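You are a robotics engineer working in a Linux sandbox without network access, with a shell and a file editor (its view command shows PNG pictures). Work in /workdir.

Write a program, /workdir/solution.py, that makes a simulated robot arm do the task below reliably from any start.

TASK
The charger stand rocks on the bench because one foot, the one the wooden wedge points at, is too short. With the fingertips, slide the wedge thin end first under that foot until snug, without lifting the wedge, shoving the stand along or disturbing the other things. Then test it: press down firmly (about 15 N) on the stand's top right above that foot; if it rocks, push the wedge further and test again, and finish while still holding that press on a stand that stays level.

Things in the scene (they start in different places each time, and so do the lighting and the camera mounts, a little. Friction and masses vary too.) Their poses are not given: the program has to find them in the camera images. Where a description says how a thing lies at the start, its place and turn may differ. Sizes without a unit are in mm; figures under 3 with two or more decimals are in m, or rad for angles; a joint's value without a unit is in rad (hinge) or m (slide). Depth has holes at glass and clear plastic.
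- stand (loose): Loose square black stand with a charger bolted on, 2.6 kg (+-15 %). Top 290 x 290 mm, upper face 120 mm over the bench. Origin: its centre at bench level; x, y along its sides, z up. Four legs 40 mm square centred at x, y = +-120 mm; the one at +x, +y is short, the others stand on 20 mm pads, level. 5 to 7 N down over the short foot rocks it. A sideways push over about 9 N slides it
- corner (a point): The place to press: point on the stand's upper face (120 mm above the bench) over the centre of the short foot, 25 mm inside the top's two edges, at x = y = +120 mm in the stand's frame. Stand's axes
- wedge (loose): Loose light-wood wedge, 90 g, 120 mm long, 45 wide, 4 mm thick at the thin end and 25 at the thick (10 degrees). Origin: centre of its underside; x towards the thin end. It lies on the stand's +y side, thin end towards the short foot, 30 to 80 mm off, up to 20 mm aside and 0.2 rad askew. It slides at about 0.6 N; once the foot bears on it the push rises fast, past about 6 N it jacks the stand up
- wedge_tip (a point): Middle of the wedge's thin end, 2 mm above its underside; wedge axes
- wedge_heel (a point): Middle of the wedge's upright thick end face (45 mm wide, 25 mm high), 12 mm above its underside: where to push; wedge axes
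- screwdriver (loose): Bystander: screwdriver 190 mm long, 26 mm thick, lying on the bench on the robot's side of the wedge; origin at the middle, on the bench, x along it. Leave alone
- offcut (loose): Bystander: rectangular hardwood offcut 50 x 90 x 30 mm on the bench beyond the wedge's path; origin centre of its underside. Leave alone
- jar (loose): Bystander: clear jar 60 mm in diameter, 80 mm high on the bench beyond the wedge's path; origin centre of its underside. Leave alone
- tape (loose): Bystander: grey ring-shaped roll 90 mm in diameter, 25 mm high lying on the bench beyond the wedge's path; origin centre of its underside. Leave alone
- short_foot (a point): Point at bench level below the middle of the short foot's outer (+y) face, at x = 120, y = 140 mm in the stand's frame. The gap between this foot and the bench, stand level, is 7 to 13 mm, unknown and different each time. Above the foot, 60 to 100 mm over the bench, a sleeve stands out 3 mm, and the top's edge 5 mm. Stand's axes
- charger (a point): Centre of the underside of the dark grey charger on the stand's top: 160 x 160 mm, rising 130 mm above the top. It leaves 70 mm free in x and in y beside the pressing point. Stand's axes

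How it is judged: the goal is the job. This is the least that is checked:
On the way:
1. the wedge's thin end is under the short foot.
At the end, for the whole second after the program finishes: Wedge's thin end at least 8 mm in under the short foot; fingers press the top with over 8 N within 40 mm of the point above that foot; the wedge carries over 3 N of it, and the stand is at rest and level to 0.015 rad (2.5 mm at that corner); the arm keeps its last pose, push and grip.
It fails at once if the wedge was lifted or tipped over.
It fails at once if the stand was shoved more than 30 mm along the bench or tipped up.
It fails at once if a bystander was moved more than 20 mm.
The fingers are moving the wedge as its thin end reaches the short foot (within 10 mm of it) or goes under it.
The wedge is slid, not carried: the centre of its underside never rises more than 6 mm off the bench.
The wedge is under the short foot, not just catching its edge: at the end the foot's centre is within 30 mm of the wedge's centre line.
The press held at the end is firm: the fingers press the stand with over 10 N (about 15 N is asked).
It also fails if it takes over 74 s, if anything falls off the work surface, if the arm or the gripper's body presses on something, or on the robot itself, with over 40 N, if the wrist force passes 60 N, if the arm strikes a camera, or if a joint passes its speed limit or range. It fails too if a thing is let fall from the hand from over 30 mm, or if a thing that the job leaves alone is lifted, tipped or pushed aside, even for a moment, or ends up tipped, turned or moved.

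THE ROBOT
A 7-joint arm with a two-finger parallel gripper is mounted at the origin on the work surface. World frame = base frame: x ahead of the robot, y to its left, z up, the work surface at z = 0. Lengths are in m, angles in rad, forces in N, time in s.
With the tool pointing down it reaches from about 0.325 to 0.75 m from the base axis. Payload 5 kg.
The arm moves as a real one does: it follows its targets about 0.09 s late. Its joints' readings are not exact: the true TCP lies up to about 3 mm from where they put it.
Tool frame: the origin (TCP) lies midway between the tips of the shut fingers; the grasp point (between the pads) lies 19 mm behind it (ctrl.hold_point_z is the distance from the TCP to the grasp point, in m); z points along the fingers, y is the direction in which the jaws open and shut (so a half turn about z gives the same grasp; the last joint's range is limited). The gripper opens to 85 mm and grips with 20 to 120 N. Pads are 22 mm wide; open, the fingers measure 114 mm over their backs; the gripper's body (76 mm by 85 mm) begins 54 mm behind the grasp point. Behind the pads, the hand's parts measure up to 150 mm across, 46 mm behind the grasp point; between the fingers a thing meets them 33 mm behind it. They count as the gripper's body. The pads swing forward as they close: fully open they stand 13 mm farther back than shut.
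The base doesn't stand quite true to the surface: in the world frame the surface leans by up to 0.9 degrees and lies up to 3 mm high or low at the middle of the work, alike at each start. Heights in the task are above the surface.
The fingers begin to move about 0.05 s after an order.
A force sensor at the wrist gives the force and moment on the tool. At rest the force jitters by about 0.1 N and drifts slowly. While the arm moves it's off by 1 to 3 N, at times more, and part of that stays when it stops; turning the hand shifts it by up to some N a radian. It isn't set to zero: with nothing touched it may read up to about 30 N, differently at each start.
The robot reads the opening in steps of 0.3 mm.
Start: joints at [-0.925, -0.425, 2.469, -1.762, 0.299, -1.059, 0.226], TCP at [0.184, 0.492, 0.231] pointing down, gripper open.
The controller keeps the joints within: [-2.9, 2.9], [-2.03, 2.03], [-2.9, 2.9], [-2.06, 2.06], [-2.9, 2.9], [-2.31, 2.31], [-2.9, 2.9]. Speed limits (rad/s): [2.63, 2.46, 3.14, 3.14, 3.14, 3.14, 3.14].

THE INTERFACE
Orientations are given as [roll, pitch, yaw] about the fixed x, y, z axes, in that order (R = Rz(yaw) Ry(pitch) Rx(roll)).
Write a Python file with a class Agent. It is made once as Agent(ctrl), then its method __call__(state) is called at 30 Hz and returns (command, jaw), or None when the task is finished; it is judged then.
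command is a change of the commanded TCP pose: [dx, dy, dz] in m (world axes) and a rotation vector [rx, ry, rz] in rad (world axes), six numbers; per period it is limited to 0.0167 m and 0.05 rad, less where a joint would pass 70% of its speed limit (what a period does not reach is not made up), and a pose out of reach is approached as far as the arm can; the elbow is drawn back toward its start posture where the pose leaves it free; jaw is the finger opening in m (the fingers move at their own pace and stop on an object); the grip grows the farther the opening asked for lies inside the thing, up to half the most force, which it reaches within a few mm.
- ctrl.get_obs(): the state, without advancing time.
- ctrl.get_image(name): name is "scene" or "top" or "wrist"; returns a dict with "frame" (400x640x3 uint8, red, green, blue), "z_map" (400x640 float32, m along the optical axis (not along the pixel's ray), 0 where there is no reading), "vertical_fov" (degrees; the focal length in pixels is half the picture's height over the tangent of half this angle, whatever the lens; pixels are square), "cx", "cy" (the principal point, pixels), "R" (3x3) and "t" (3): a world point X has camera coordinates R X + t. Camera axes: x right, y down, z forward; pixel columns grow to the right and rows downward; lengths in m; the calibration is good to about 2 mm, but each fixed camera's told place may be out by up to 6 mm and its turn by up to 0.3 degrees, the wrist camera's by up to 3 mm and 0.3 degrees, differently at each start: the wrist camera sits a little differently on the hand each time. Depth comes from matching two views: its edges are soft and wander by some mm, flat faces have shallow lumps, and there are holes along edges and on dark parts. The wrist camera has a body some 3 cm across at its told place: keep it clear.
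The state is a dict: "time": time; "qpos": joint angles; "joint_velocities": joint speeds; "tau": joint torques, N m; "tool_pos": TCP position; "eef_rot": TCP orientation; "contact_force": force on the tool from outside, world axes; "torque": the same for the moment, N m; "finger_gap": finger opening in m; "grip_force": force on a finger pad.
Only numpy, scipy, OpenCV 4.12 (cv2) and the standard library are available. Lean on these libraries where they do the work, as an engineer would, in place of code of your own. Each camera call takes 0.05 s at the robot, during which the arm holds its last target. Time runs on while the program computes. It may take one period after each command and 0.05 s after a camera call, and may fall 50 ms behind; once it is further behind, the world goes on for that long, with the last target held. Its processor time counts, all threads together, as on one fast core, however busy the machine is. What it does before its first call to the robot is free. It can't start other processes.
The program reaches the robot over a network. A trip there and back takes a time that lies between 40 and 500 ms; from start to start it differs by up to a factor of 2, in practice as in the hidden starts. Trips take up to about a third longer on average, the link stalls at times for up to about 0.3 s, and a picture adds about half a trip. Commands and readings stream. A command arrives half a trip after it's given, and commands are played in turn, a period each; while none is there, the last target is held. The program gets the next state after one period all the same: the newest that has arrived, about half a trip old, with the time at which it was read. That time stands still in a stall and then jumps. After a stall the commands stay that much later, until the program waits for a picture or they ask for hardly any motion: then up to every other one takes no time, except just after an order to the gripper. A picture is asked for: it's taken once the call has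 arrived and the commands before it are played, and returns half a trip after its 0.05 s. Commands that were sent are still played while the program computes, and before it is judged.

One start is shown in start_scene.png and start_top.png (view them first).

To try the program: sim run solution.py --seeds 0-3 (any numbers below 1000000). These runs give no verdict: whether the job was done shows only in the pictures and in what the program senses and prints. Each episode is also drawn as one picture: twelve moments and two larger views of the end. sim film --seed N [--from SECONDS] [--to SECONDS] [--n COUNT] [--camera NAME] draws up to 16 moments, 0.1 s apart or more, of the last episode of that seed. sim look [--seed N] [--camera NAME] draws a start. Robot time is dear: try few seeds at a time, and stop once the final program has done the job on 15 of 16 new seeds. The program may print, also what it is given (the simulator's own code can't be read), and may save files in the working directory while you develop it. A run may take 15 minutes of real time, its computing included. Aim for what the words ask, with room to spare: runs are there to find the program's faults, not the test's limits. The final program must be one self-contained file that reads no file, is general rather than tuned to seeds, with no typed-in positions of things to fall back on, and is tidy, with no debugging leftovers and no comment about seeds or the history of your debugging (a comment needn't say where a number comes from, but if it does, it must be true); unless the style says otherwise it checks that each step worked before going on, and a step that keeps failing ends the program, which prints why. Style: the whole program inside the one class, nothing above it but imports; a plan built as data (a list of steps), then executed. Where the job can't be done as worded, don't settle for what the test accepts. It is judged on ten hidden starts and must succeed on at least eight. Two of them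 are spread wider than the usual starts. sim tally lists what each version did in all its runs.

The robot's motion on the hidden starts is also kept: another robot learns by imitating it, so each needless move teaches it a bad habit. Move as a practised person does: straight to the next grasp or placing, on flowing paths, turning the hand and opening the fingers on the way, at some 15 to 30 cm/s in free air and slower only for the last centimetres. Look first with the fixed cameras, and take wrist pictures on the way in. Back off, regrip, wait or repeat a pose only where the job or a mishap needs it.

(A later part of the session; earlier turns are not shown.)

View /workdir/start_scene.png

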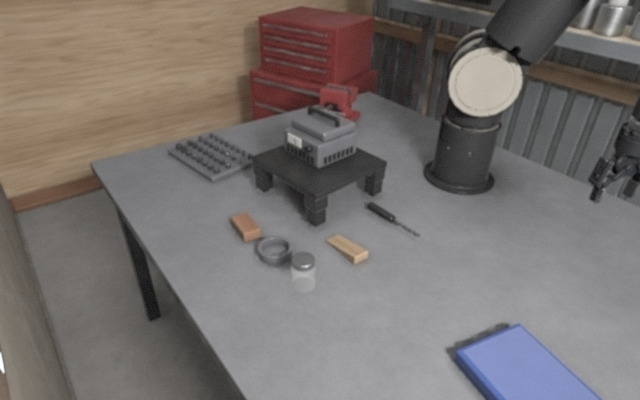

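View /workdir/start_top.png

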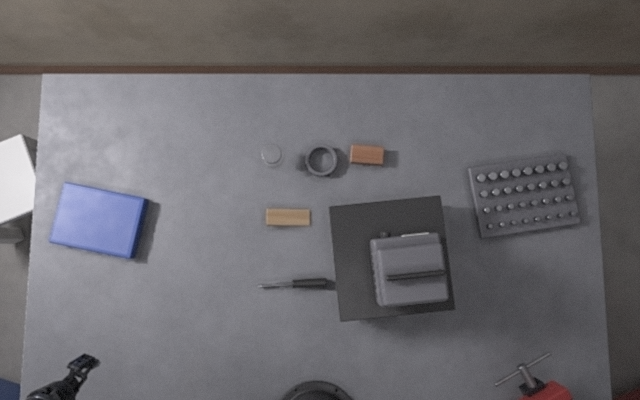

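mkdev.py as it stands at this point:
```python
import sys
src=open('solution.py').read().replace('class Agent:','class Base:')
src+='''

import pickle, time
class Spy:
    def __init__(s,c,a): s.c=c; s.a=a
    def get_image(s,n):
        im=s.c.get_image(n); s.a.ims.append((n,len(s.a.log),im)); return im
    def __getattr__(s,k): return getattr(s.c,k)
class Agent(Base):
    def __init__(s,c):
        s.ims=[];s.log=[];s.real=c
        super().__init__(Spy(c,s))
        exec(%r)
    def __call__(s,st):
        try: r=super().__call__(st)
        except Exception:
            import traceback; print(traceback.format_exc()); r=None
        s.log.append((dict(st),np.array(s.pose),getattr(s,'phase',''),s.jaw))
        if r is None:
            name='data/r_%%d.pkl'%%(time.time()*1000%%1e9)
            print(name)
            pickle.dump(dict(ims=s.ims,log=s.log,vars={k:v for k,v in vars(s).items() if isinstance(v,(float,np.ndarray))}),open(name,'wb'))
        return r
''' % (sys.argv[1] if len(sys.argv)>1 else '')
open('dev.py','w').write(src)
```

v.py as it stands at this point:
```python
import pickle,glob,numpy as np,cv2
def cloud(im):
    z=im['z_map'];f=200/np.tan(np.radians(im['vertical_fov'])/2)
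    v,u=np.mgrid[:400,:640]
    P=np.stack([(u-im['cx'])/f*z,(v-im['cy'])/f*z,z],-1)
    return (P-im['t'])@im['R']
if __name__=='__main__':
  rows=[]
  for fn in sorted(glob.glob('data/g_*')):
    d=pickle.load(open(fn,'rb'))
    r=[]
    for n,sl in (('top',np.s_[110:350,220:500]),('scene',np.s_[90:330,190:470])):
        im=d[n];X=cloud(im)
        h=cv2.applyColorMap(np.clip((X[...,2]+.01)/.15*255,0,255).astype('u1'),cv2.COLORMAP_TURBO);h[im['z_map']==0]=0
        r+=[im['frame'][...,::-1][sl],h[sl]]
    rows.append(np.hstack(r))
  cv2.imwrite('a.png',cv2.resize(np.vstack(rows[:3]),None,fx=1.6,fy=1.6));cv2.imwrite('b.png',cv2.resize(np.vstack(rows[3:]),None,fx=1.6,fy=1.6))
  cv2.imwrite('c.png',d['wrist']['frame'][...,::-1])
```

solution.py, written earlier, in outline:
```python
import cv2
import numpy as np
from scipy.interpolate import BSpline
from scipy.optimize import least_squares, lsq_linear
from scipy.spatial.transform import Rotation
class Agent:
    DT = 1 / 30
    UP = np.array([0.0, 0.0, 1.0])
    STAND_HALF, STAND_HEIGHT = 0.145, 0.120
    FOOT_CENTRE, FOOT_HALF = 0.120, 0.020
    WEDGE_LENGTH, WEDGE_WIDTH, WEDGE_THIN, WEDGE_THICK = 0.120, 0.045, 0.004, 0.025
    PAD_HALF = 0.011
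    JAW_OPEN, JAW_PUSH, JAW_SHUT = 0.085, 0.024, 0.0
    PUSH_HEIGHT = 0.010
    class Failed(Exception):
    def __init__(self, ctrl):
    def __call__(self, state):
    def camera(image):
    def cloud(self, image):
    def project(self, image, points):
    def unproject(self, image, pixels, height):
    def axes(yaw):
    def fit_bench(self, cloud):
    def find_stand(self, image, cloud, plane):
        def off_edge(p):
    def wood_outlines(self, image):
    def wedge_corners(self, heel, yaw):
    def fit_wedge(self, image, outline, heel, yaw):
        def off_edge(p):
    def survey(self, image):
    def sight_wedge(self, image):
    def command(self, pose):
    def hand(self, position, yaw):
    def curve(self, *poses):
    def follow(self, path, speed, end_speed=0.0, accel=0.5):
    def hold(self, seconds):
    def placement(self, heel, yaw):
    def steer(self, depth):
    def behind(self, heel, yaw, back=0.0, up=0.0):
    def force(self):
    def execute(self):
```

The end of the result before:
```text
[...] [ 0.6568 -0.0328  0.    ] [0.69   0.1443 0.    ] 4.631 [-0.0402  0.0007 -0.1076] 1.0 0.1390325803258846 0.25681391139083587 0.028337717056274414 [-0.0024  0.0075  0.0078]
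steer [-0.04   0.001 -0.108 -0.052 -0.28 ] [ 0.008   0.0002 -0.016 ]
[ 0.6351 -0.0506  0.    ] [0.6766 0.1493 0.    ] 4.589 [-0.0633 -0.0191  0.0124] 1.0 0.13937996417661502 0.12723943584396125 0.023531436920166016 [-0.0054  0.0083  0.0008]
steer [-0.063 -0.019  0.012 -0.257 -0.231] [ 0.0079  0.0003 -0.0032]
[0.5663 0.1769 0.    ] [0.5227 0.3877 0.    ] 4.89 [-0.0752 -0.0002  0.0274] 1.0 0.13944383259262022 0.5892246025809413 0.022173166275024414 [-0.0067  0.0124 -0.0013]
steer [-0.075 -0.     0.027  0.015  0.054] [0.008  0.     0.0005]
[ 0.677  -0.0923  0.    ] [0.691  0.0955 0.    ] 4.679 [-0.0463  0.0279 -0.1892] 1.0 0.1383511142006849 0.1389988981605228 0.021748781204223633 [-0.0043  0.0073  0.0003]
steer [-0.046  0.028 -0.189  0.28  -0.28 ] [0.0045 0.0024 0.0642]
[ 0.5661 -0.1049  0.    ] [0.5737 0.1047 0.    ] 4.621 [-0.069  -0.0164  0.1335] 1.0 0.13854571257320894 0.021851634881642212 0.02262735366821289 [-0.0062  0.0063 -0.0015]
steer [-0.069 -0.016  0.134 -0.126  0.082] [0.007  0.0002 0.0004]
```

```bash
cd /workdir; python3 mkdev.py; sim run dev.py --seeds 0-1; ls pics
cat > plot.py <<'E'
import pickle,sys,numpy as np,cv2
def load(fn):
    d=pickle.load(open(fn,'rb'));L=d['log']
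    o={k:np.array([l[0][k] for l in L]) for k in L[0][0]}
    o['cmd']=np.array([l[1] for l in L]);o['ph']=np.array([l[2] for l in L]);o['ims']=d['ims'];o['vars']=d['vars']
    return o
def panel(x,ys,title,W=900,H=260,marks=()):
    im=np.full((H,W,3),255,'u1');lo=min(np.nanmin(y) for y in ys);hi=max(np.nanmax(y) for y in ys)+1e-9
    X=lambda v:(50+(v-np.min(x))/(np.ptp(x)+1e-9)*(W-60));Y=lambda v:(H-20-(v-lo)/(hi-lo)*(H-40))
    def ticks(a,b):
        s=10**np.floor(np.log10((b-a)/5));s*=min((1,2,5,10),key=lambda k:abs(np.log((b-a)/s/k/7)));return np.arange(np.ceil(a/s)*s,b,s)
    for v in ticks(lo,hi): cv2.line(im,(50,int(Y(v))),(W,int(Y(v))),(225,)*3);cv2.putText(im,'%.4g'%round(v,6),(2,int(Y(v))+4),0,.4,(0,0,0))
    for v in ticks(np.min(x),np.max(x)+1e-9): cv2.line(im,(int(X(v)),15),(int(X(v)),H-20),(225,)*3);cv2.putText(im,'%.4g'%round(v,6),(int(X(v))-10,H-5),0,.4,(0,0,0))
    for m,n in marks: cv2.line(im,(int(X(m)),15),(int(X(m)),H-20),(200,150,200));cv2.putText(im,n,(int(X(m)),28),0,.4,(150,0,150))
    for y,c in zip(ys,[(0,0,220),(0,150,0),(220,0,0),(0,0,0),(0,160,220),(200,0,200),(150,150,0)]): cv2.polylines(im,[np.c_[X(x),Y(y)].astype('i4')],False,c,1,cv2.LINE_AA)
    cv2.putText(im,title,(55,12),0,.45,(0,0,0));return im
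if __name__=='__main__':
    cols=[]
    for fn in sys.argv[1:]:
        o=load(fn);t=o['time'];ph=o['ph'];mk=[(t[i],ph[i]) for i in range(1,len(t)) if ph[i]!=ph[i-1]]
        F=o['contact_force']-o['contact_force'][0]
        v=np.r_[0,np.linalg.norm(np.diff(o['cmd'][:,:3],axis=0),axis=1)*30]
        cols.append(np.vstack([panel(t,F.T,fn+' F',marks=mk,H=400),panel(t,(o['torque']-o['torque'][0]).T,'torque',marks=mk),panel(t,np.clip((o['cmd'][:,:3]-o['tool_pos']).T*1000,-8,8),'cmd-meas',marks=mk),panel(t,[v,o['finger_gap']],'speed,gap',marks=mk,H=160)]))
    cv2.imwrite('p.png',np.hstack(cols))
E
python3 plot.py data/r_*
```

View /workdir/p.png

```text
seed 0: ran (23.58 s)
  peaks (forces smoothed over 0.04 s; joint_speed as a share of its limit): {'wrist_N': 31.79, 'joint_speed': 0.29}
  printed:
    wrist [-0.0129  0.0041  0.0096] [-0.008  -0.0035  0.0015] 0.003 1.0
    steer [-0.063 -0.02   0.015 -0.264 -0.233] [ 0.0078  0.0003 -0.0032]
    depth (np.float64(0.04542008264567243), np.float64(0.0002964554360412899), np.float64(-0.0032184099149192846))
    wrist [-0.0128  0.0058  0.0085] [ 0.0017 -0.0006 -0.001 ] 0.003 0.7142857142857143
    seen (np.float64(0.04580439899662628), np.float64(-0.0017959150323592116), np.float64(-0.00020116171343165234))
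    data/r_214484948.pkl
seed 1: ran (19.99 s)
  peaks (forces smoothed over 0.04 s; joint_speed as a share of its limit): {'wrist_N': 38.11, 'joint_speed': 0.3}
  printed:
    wrist [-0.0088  0.0019  0.0076] [ 0.0018 -0.0203  0.0037] -0.009 0.8354430379746836
    steer [-0.075  0.002  0.018  0.032  0.058] [0.008  0.     0.0006]
    depth (np.float64(0.01948558156668022), np.float64(1.727334118832804e-05), np.float64(0.0006307020353242265))
    wrist [-0.0095  0.0035  0.0065] [-0.0011 -0.0015 -0.0015] 0.013 0.9867549668874173
    seen (np.float64(0.020796026212534527), np.float64(-0.00010460151687112539), np.float64(0.013445811075182057))
    data/r_214478488.pkl
seed 0 drawn, picture: /workdir/pics/film_8_0.png
seed 1 drawn, picture: /workdir/pics/film_8_1.png
2 run
film_8_0.png
film_8_1.png
```

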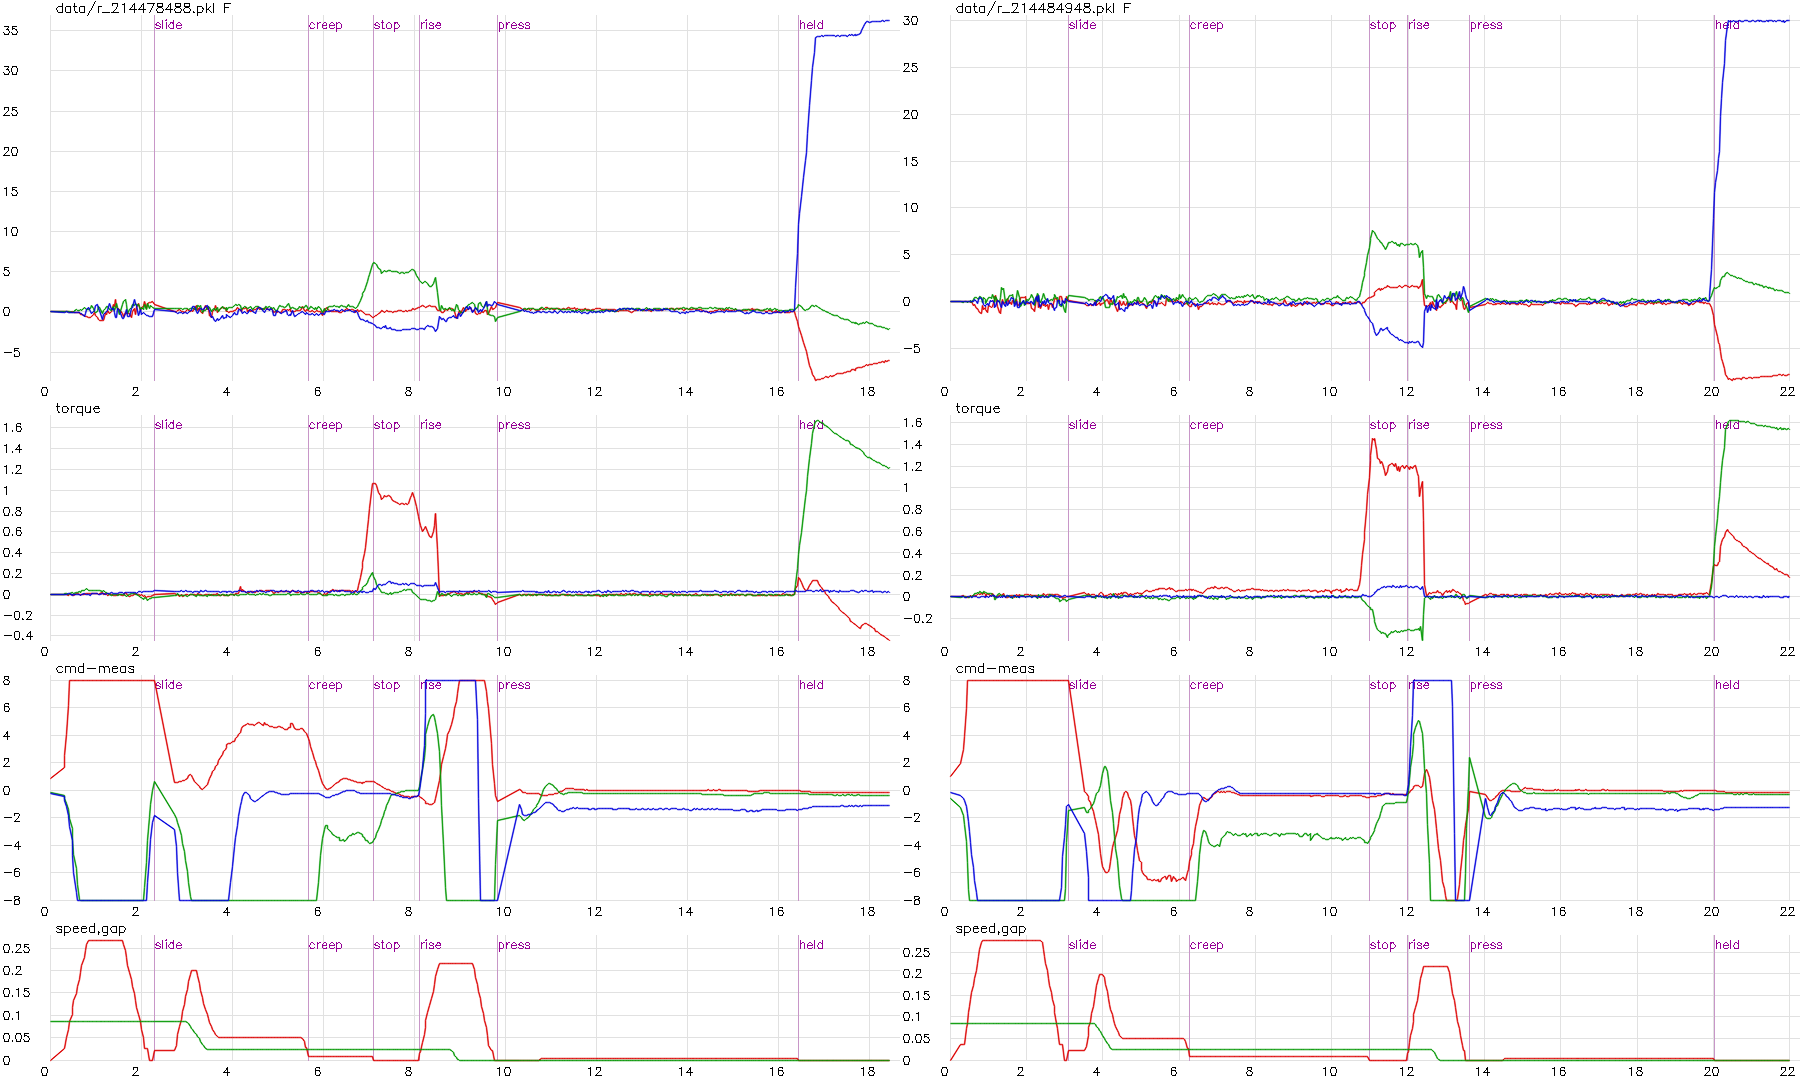

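View /workdir/pics/film_8_0.png

```bash
cd /workdir; cat > w.py <<'E'
import sys,numpy as np,cv2
from plot import load
from v import cloud
rows=[]
for fn in sys.argv[1:]:
    o=load(fn);r=[]
    for n,i,im in o['ims']:
        if n=='wrist':
            X=cloud(im);h=cv2.applyColorMap(np.clip((X[...,2]+.01)/.15*255,0,255).astype('u1'),cv2.COLORMAP_TURBO);h[im['z_map']==0]=0
            r.append(np.hstack([im['frame'][...,::-1],h]))
    rows+=r
cv2.imwrite('w.png',np.vstack(rows))
E
python3 w.py data/r_*
python3 - <<'E'
from plot import *
import glob
np.set_printoptions(precision=2,suppress=True,linewidth=150)
for fn in sorted(glob.glob('data/r_*')):
    o=load(fn);i=np.argmax(o['ph']=='held')
    for k in list(range(i-8,i+18))+[-30,-20,-10,-1]: print(k,round(o['time'][k],3),round(o['cmd'][k,2]*1000,2),o['tool_pos'][k]*1000,o['contact_force'][k]-o['contact_force'][i-20],o['qpos'][k])
E
```

View /workdir/w.png

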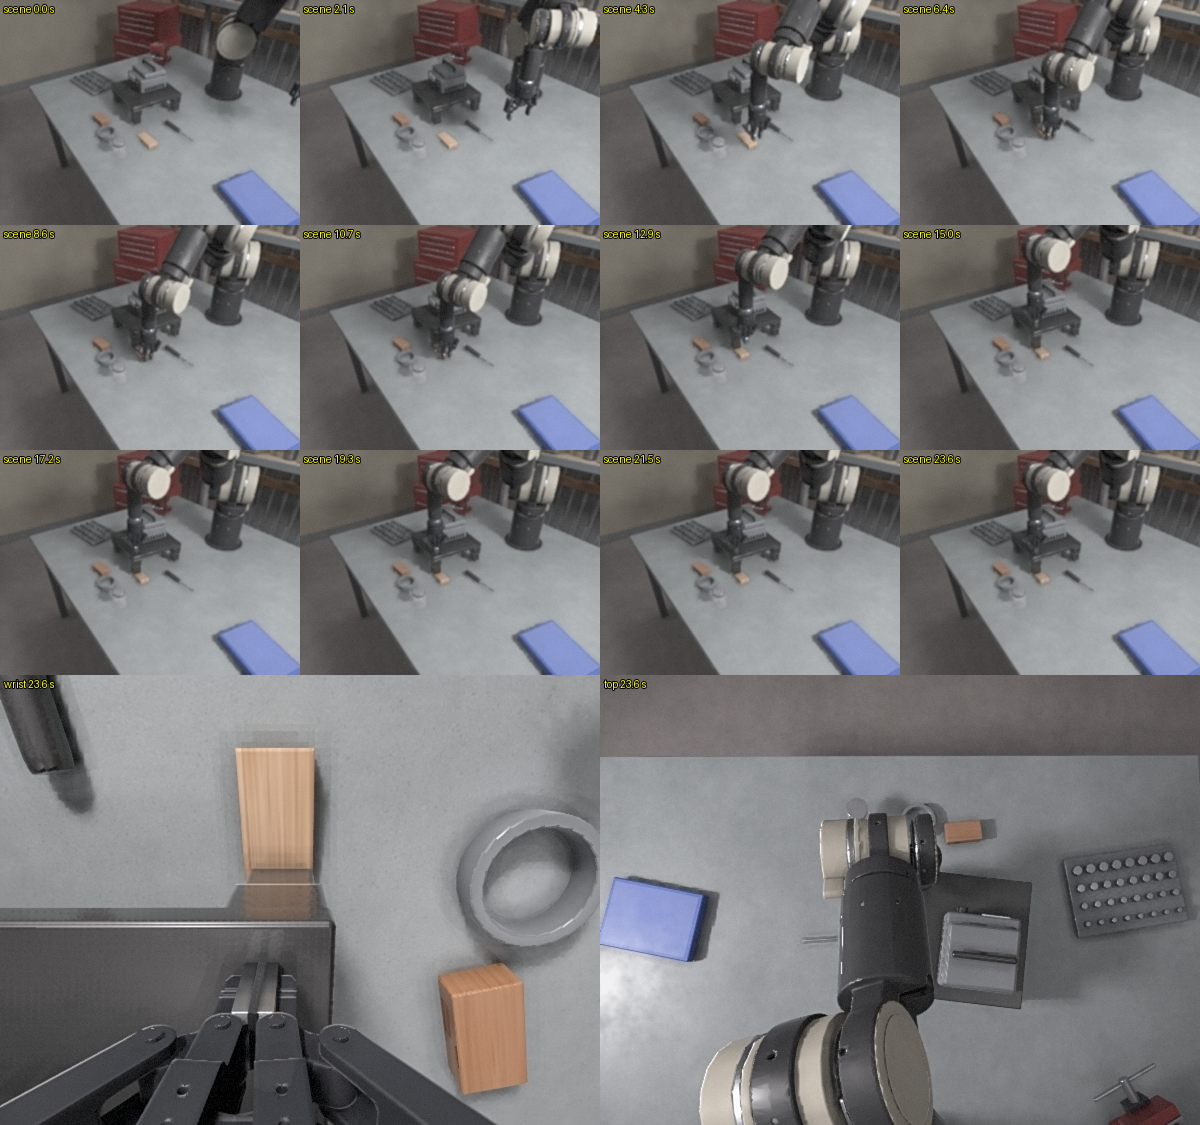

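```text
451 16.175 119.44 [568.12 156.85 120.87] [-0.22 -0.13  0.32] [-2.11 -0.73  2.67 -1.61  0.4  -0.9  -1.34]
452 16.208 119.34 [568.12 156.85 120.77] [-0.21 -0.21  0.24] [-2.11 -0.73  2.67 -1.61  0.4  -0.9  -1.34]
453 16.242 119.24 [568.14 156.85 120.67] [-0.19 -0.03  0.36] [-2.11 -0.73  2.67 -1.61  0.4  -0.9  -1.34]
454 16.275 119.14 [568.13 156.84 120.56] [-0.1   0.    0.27] [-2.11 -0.73  2.67 -1.61  0.4  -0.9  -1.34]
455 16.308 119.04 [568.12 156.84 120.46] [-0.11  0.01  0.32] [-2.11 -0.73  2.67 -1.61  0.4  -0.9  -1.34]
456 16.342 118.94 [568.12 156.85 120.37] [-0.1  -0.14  0.44] [-2.11 -0.73  2.67 -1.61  0.4  -0.9  -1.34]
457 16.375 118.84 [568.14 156.86 120.28] [-0.57  0.03  3.27] [-2.11 -0.73  2.67 -1.61  0.4  -0.9  -1.34]
458 16.408 118.74 [568.16 156.86 120.22] [-1.37  0.15  7.53] [-2.11 -0.73  2.67 -1.61  0.4  -0.9  -1.34]
459 16.442 118.74 [568.15 156.87 120.18] [-2.03  0.55 11.06] [-2.11 -0.73  2.67 -1.61  0.4  -0.9  -1.34]
460 16.458 118.74 [568.16 156.88 120.15] [-2.41  0.46 12.45] [-2.11 -0.73  2.67 -1.61  0.4  -0.9  -1.34]
461 16.492 118.74 [568.18 156.88 120.14] [-3.1   0.32 14.66] [-2.11 -0.73  2.67 -1.61  0.4  -0.9  -1.34]
462 16.542 118.74 [568.19 156.88 120.11] [-4.04  0.01 16.98] [-2.11 -0.73  2.67 -1.61  0.4  -0.9  -1.34]
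463 16.583 118.74 [568.2  156.88 120.09] [-4.76 -0.13 19.03] [-2.11 -0.73  2.67 -1.61  0.4  -0.9  -1.34]
464 16.6 118.74 [568.22 156.89 120.08] [-5.12 -0.09 20.1 ] [-2.11 -0.73  2.67 -1.61  0.4  -0.9  -1.34]
465 16.633 118.74 [568.24 156.89 120.06] [-5.77 -0.   22.46] [-2.11 -0.73  2.67 -1.61  0.4  -0.9  -1.34]
466 16.675 118.74 [568.24 156.9  120.02] [-6.8   0.1  25.89] [-2.11 -0.73  2.67 -1.61  0.4  -0.9  -1.34]
467 16.717 118.74 [568.26 156.91 119.98] [-7.51  0.4  28.99] [-2.11 -0.73  2.67 -1.61  0.4  -0.9  -1.34]
468 16.742 118.74 [568.28 156.93 119.97] [-7.93  0.41 30.61] [-2.11 -0.73  2.67 -1.61  0.4  -0.9  -1.34]
469 16.775 118.74 [568.28 156.94 119.94] [-8.33  0.34 32.57] [-2.11 -0.73  2.67 -1.61  0.4  -0.9  -1.34]
470 16.817 118.74 [568.3  156.93 119.92] [-8.65  0.39 34.36] [-2.11 -0.73  2.67 -1.61  0.4  -0.9  -1.34]
471 16.842 118.74 [568.3  156.95 119.91] [-8.58  0.33 34.56] [-2.11 -0.73  2.67 -1.61  0.4  -0.9  -1.34]
472 16.875 118.74 [568.3  156.94 119.91] [-8.62  0.17 34.53] [-2.11 -0.73  2.67 -1.61  0.4  -0.9  -1.34]
473 16.908 118.74 [568.29 156.95 119.9 ] [-8.54  0.07 34.49] [-2.11 -0.73  2.67 -1.61  0.4  -0.9  -1.34]
474 16.942 118.74 [568.3  156.95 119.91] [-8.5  -0.02 34.65] [-2.11 -0.73  2.67 -1.61  0.4  -0.9  -1.34]
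475 16.975 118.74 [568.3  156.94 119.9 ] [-8.41 -0.14 34.58] [-2.11 -0.73  2.67 -1.61  0.4  -0.9  -1.34]
476 17.0 118.74 [568.29 156.95 119.9 ] [-8.39 -0.15 34.69] [-2.11 -0.73  2.67 -1.61  0.4  -0.9  -1.34]
-30 17.475 118.74 [568.29 156.97 119.9 ] [-7.68 -1.25 34.71] [-2.11 -0.73  2.67 -1.61  0.4  -0.9  -1.34]
-20 17.817 118.74 [568.29 156.98 119.9 ] [-7.16 -1.83 35.23] [-2.11 -0.73  2.67 -1.61  0.4  -0.9  -1.34]
-10 18.125 118.74 [568.27 156.99 119.88] [-6.58 -2.   36.43] [-2.11 -0.73  2.67 -1.61  0.4  -0.9  -1.34]
-1 18.442 118.74 [568.26 156.99 119.88] [-6.28 -2.46 36.55] [-2.11 -0.73  2.67 -1.61  0.4  -0.9  -1.34]
559 19.75 117.74 [627.07 -53.89 119.16] [0.22 0.18 0.49] [-2.53 -0.82  2.69 -1.43  0.39 -0.98 -1.38]
560 19.8 117.64 [627.08 -53.89 119.  ] [0.27 0.32 0.46] [-2.53 -0.82  2.69 -1.44  0.39 -0.98 -1.38]
561 19.833 117.54 [627.07 -53.87 118.9 ] [0.23 0.16 0.4 ] [-2.53 -0.82  2.69 -1.44  0.39 -0.98 -1.38]
562 19.867 117.44 [627.07 -53.87 118.8 ] [ 0.18 -0.01  0.35] [-2.53 -0.82  2.69 -1.44  0.39 -0.98 -1.38]
563 19.892 117.34 [627.07 -53.87 118.73] [0.17 0.16 0.46] [-2.53 -0.82  2.69 -1.44  0.39 -0.98 -1.38]
564 19.908 117.24 [627.07 -53.87 118.67] [0.23 0.12 0.81] [-2.53 -0.82  2.69 -1.44  0.39 -0.98 -1.38]
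565 19.942 117.14 [627.08 -53.87 118.59] [-0.25  0.61  3.74] [-2.53 -0.82  2.69 -1.44  0.39 -0.98 -1.38]
566 19.992 117.04 [627.11 -53.86 118.53] [-1.05  1.26  9.24] [-2.53 -0.82  2.69 -1.44  0.39 -0.98 -1.38]
567 20.033 117.04 [627.12 -53.86 118.49] [-2.02  1.38 11.98] [-2.53 -0.82  2.69 -1.44  0.39 -0.98 -1.38]
568 20.058 117.04 [627.12 -53.86 118.47] [-2.42  1.37 13.01] [-2.53 -0.82  2.69 -1.44  0.39 -0.98 -1.38]
569 20.1 117.04 [627.15 -53.85 118.47] [-3.35  1.39 14.33] [-2.53 -0.82  2.69 -1.44  0.39 -0.98 -1.38]
570 20.133 117.04 [627.16 -53.86 118.45] [-3.99  1.51 15.59] [-2.53 -0.82  2.69 -1.44  0.39 -0.98 -1.38]
571 20.15 117.04 [627.15 -53.85 118.43] [-4.2   1.51 16.4 ] [-2.53 -0.82  2.69 -1.44  0.39 -0.98 -1.38]
572 20.2 117.04 [627.17 -53.87 118.4 ] [-4.9   2.2  20.13] [-2.53 -0.82  2.69 -1.44  0.39 -0.98 -1.38]
573 20.225 117.04 [627.19 -53.85 118.38] [-5.65  2.45 22.04] [-2.53 -0.82  2.69 -1.44  0.39 -0.98 -1.38]
574 20.25 117.04 [627.19 -53.87 118.36] [-6.04  2.59 23.72] [-2.53 -0.82  2.69 -1.44  0.39 -0.98 -1.38]
575 20.283 117.04 [627.2  -53.86 118.34] [-6.72  2.64 25.77] [-2.53 -0.82  2.69 -1.44  0.39 -0.98 -1.38]
576 20.325 117.04 [627.22 -53.87 118.32] [-7.36  2.93 28.23] [-2.53 -0.82  2.69 -1.44  0.39 -0.98 -1.38]
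577 20.358 117.04 [627.23 -53.85 118.3 ] [-7.75  3.04 29.76] [-2.53 -0.82  2.69 -1.44  0.39 -0.98 -1.38]
578 20.4 117.04 [627.24 -53.85 118.3 ] [-7.92  2.89 30.34] [-2.53 -0.82  2.69 -1.44  0.39 -0.98 -1.38]
579 20.433 117.04 [627.23 -53.86 118.3 ] [-7.83  2.79 30.28] [-2.53 -0.82  2.69 -1.44  0.39 -0.98 -1.38]
580 20.458 117.04 [627.24 -53.85 118.3 ] [-7.88  2.77 30.26] [-2.53 -0.82  2.69 -1.44  0.39 -0.98 -1.38]
581 20.492 117.04 [627.24 -53.86 118.3 ] [-7.97  2.68 30.2 ] [-2.53 -0.82  2.69 -1.44  0.39 -0.98 -1.38]
582 20.525 117.04 [627.24 -53.84 118.29] [-7.86  2.64 30.31] [-2.53 -0.82  2.69 -1.44  0.39 -0.98 -1.38]
583 20.55 117.04 [627.24 -53.84 118.29] [-7.92  2.58 30.22] [-2.53 -0.82  2.69 -1.44  0.39 -0.98 -1.38]
584 20.6 117.04 [627.24 -53.84 118.29] [-7.82  2.48 30.29] [-2.53 -0.82  2.69 -1.44  0.39 -0.98 -1.38]
-30 21.058 117.04 [627.24 -53.86 118.31] [-7.7   1.8  30.31] [-2.53 -0.82  2.69 -1.44  0.39 -0.98 -1.39]
-20 21.4 117.04 [627.23 -53.83 118.29] [-7.56  1.5  30.34] [-2.53 -0.82  2.69 -1.44  0.39 -0.98 -1.39]
-10 21.717 117.04 [627.23 -53.82 118.29] [-7.38  1.1  30.3 ] [-2.53 -0.82  2.69 -1.44  0.39 -0.98 -1.39]
-1 22.008 117.04 [627.23 -53.82 118.29] [-7.42  0.85 30.32] [-2.53 -0.82  2.69 -1.44  0.39 -0.98 -1.39]
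```

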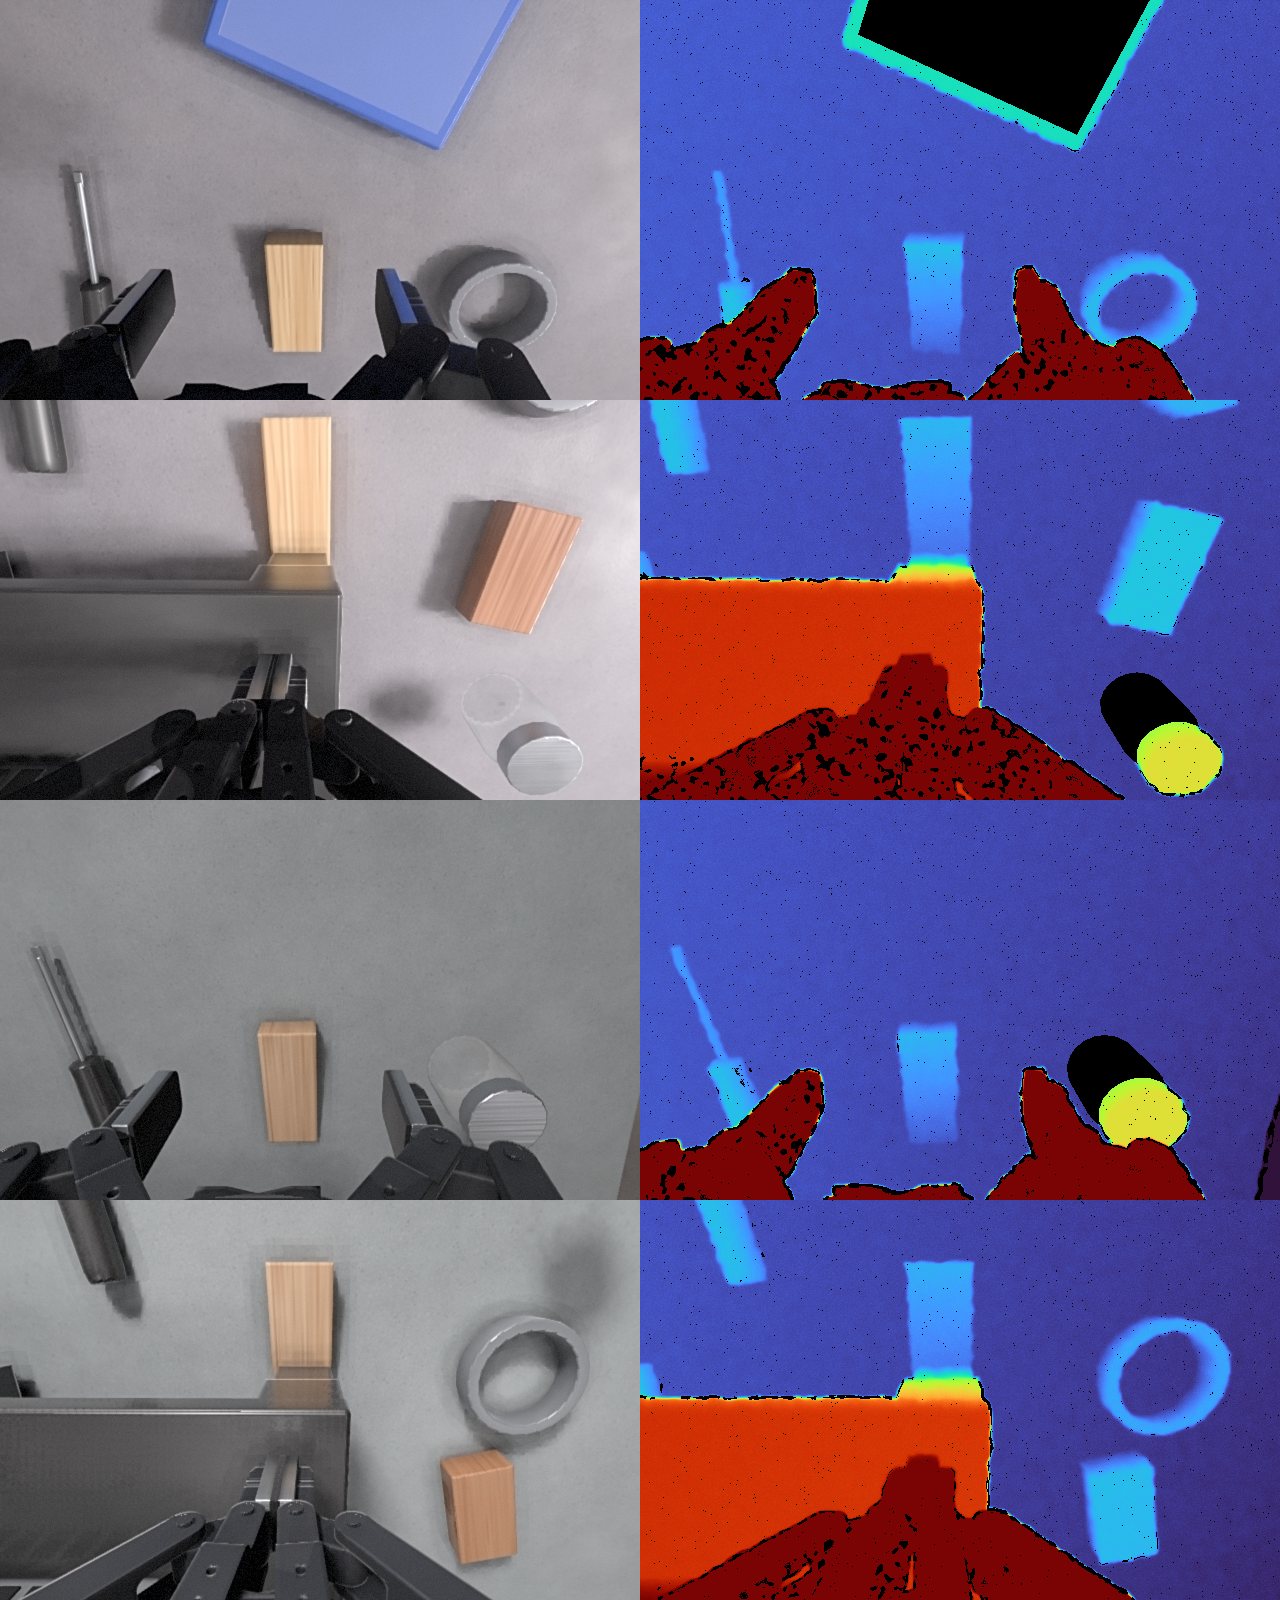

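```bash
cd /workdir; cat > t2.py <<'E'
import glob,numpy as np,cv2,sys
from plot import load
from solution import Agent
np.set_printoptions(precision=4,suppress=True,linewidth=150)
tiles=[]
for fn in sorted(glob.glob('data/r_*')):
    o=load(fn);a=Agent(None);top=o['ims'][0][2];a.survey(top);print(fn,'top foot',a.foot,'heel',a.heel)
    f0=a.foot.copy()
    im=cv2.resize(top['frame'][...,::-1],None,fx=5,fy=5,interpolation=cv2.INTER_CUBIC)
    ah,lf=a.axes(a.inward);c=a.foot+.12*ah-.12*lf
    P=np.array([c+.145*(i*ah+j*lf)+[0,0,.12] for i,j in((1,1),(1,-1),(-1,-1),(-1,1))])
    cv2.polylines(im,[((a.project(top,P)+.5)*5).astype('i4')],True,(0,255,0))
    for p in a.project(top,a.wedge_corners(a.heel,a.yaw)): cv2.circle(im,tuple(((p+.5)*5).astype(int)),2,(0,0,255),-1)
    u,v=(a.project(top,a.foot[None])[0]*5).astype(int);tiles.append(im[v-200:v+600,u-450:u+550])
    foot=o['vars']['foot'];w=o['ims'][2][2];X=a.cloud(w).reshape(-1,3)
    L=np.c_[(X-foot)@ah,(X-foot)@lf,X[:,2]]
    m=(np.abs(L[:,2]-.12)<.008)
    s=m&(L[:,1]<-.03)&(L[:,1]>-.1);s2=m&(np.abs(L[:,0]+.01)<.008)
    print(' edges (expect -25,+25):',np.percentile(L[s,0],.5),np.percentile(L[s2,1],99.5),'top z',np.median(L[m&(np.abs(L[:,:2])<.02).all(1),2]),'bench',a.fit_bench(a.cloud(w))@[*foot[:2],1])
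    # fingers in tool frame
    from scipy.spatial.transform import Rotation as Ro
    st=o['ims'][2][1];Rt=Ro.from_euler('xyz',o['eef_rot'][st+3]).as_matrix();T=(X-o['tool_pos'][st+3])@Rt
    C=(-w['R'].T@w['t']-o['tool_pos'][st+3])@Rt;print(' cam',C)
    for z in np.arange(-.036,.006,.004):
        k=(np.abs(T[:,2]-z)<.002)&(np.abs(T[:,1])<.004)&(np.abs(T[:,0])<.025)
        if k.any():print('  ',round(z,3),k.sum(),np.percentile(T[k,0],[10,50,90]))
cv2.imwrite('w.png',np.hstack(tiles))
E
python3 t2.py
```

View /workdir/w.png

```text
data/r_214478488.pkl top foot [0.5663 0.1769 0.    ] heel [0.5227 0.3877 0.    ]
 edges (expect -25,+25): -0.034486359521619936 0.02457748374881986 top z 0.12169423715705986 bench 0.0016546542737331787
 cam [ 0.0803  0.0148 -0.1372]
   -0.036 114 [0.0003 0.0068 0.0087]
   -0.032 160 [0.0055 0.0077 0.0084]
   -0.028 108 [0.0059 0.0076 0.0082]
   -0.024 143 [0.0046 0.0077 0.0084]
   -0.02 126 [0.004  0.0078 0.0084]
   -0.016 117 [0.0043 0.0077 0.0083]
   -0.012 111 [0.0045 0.0076 0.0082]
   -0.008 113 [0.005  0.0081 0.0086]
   -0.004 62 [0.0045 0.0081 0.0085]
   -0.0 27 [0.0026 0.0067 0.0078]
   0.004 13 [0.0005 0.0039 0.0059]
data/r_214484948.pkl top foot [ 0.6351 -0.0506  0.    ] heel [0.6766 0.1493 0.    ]
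 edges (expect -25,+25): -0.026051189440025272 0.02838750159186356 top z 0.12035246246874967 bench 0.0001469025548153976
 cam [ 0.0808  0.0147 -0.1372]
   -0.036 322 [-0.0088  0.0028  0.0078]
   -0.032 260 [0.0013 0.0077 0.0085]
   -0.028 143 [0.0074 0.0079 0.0085]
   -0.024 132 [0.0075 0.0081 0.0086]
   -0.02 109 [0.0073 0.0079 0.0085]
   -0.016 110 [0.0073 0.0078 0.0082]
   -0.012 100 [0.0074 0.0078 0.0082]
   -0.008 104 [0.0074 0.008  0.0084]
   -0.004 82 [0.0075 0.0082 0.0084]
   -0.0 29 [0.0069 0.0074 0.0081]
   0.004 15 [0.0053 0.0058 0.0065]
```

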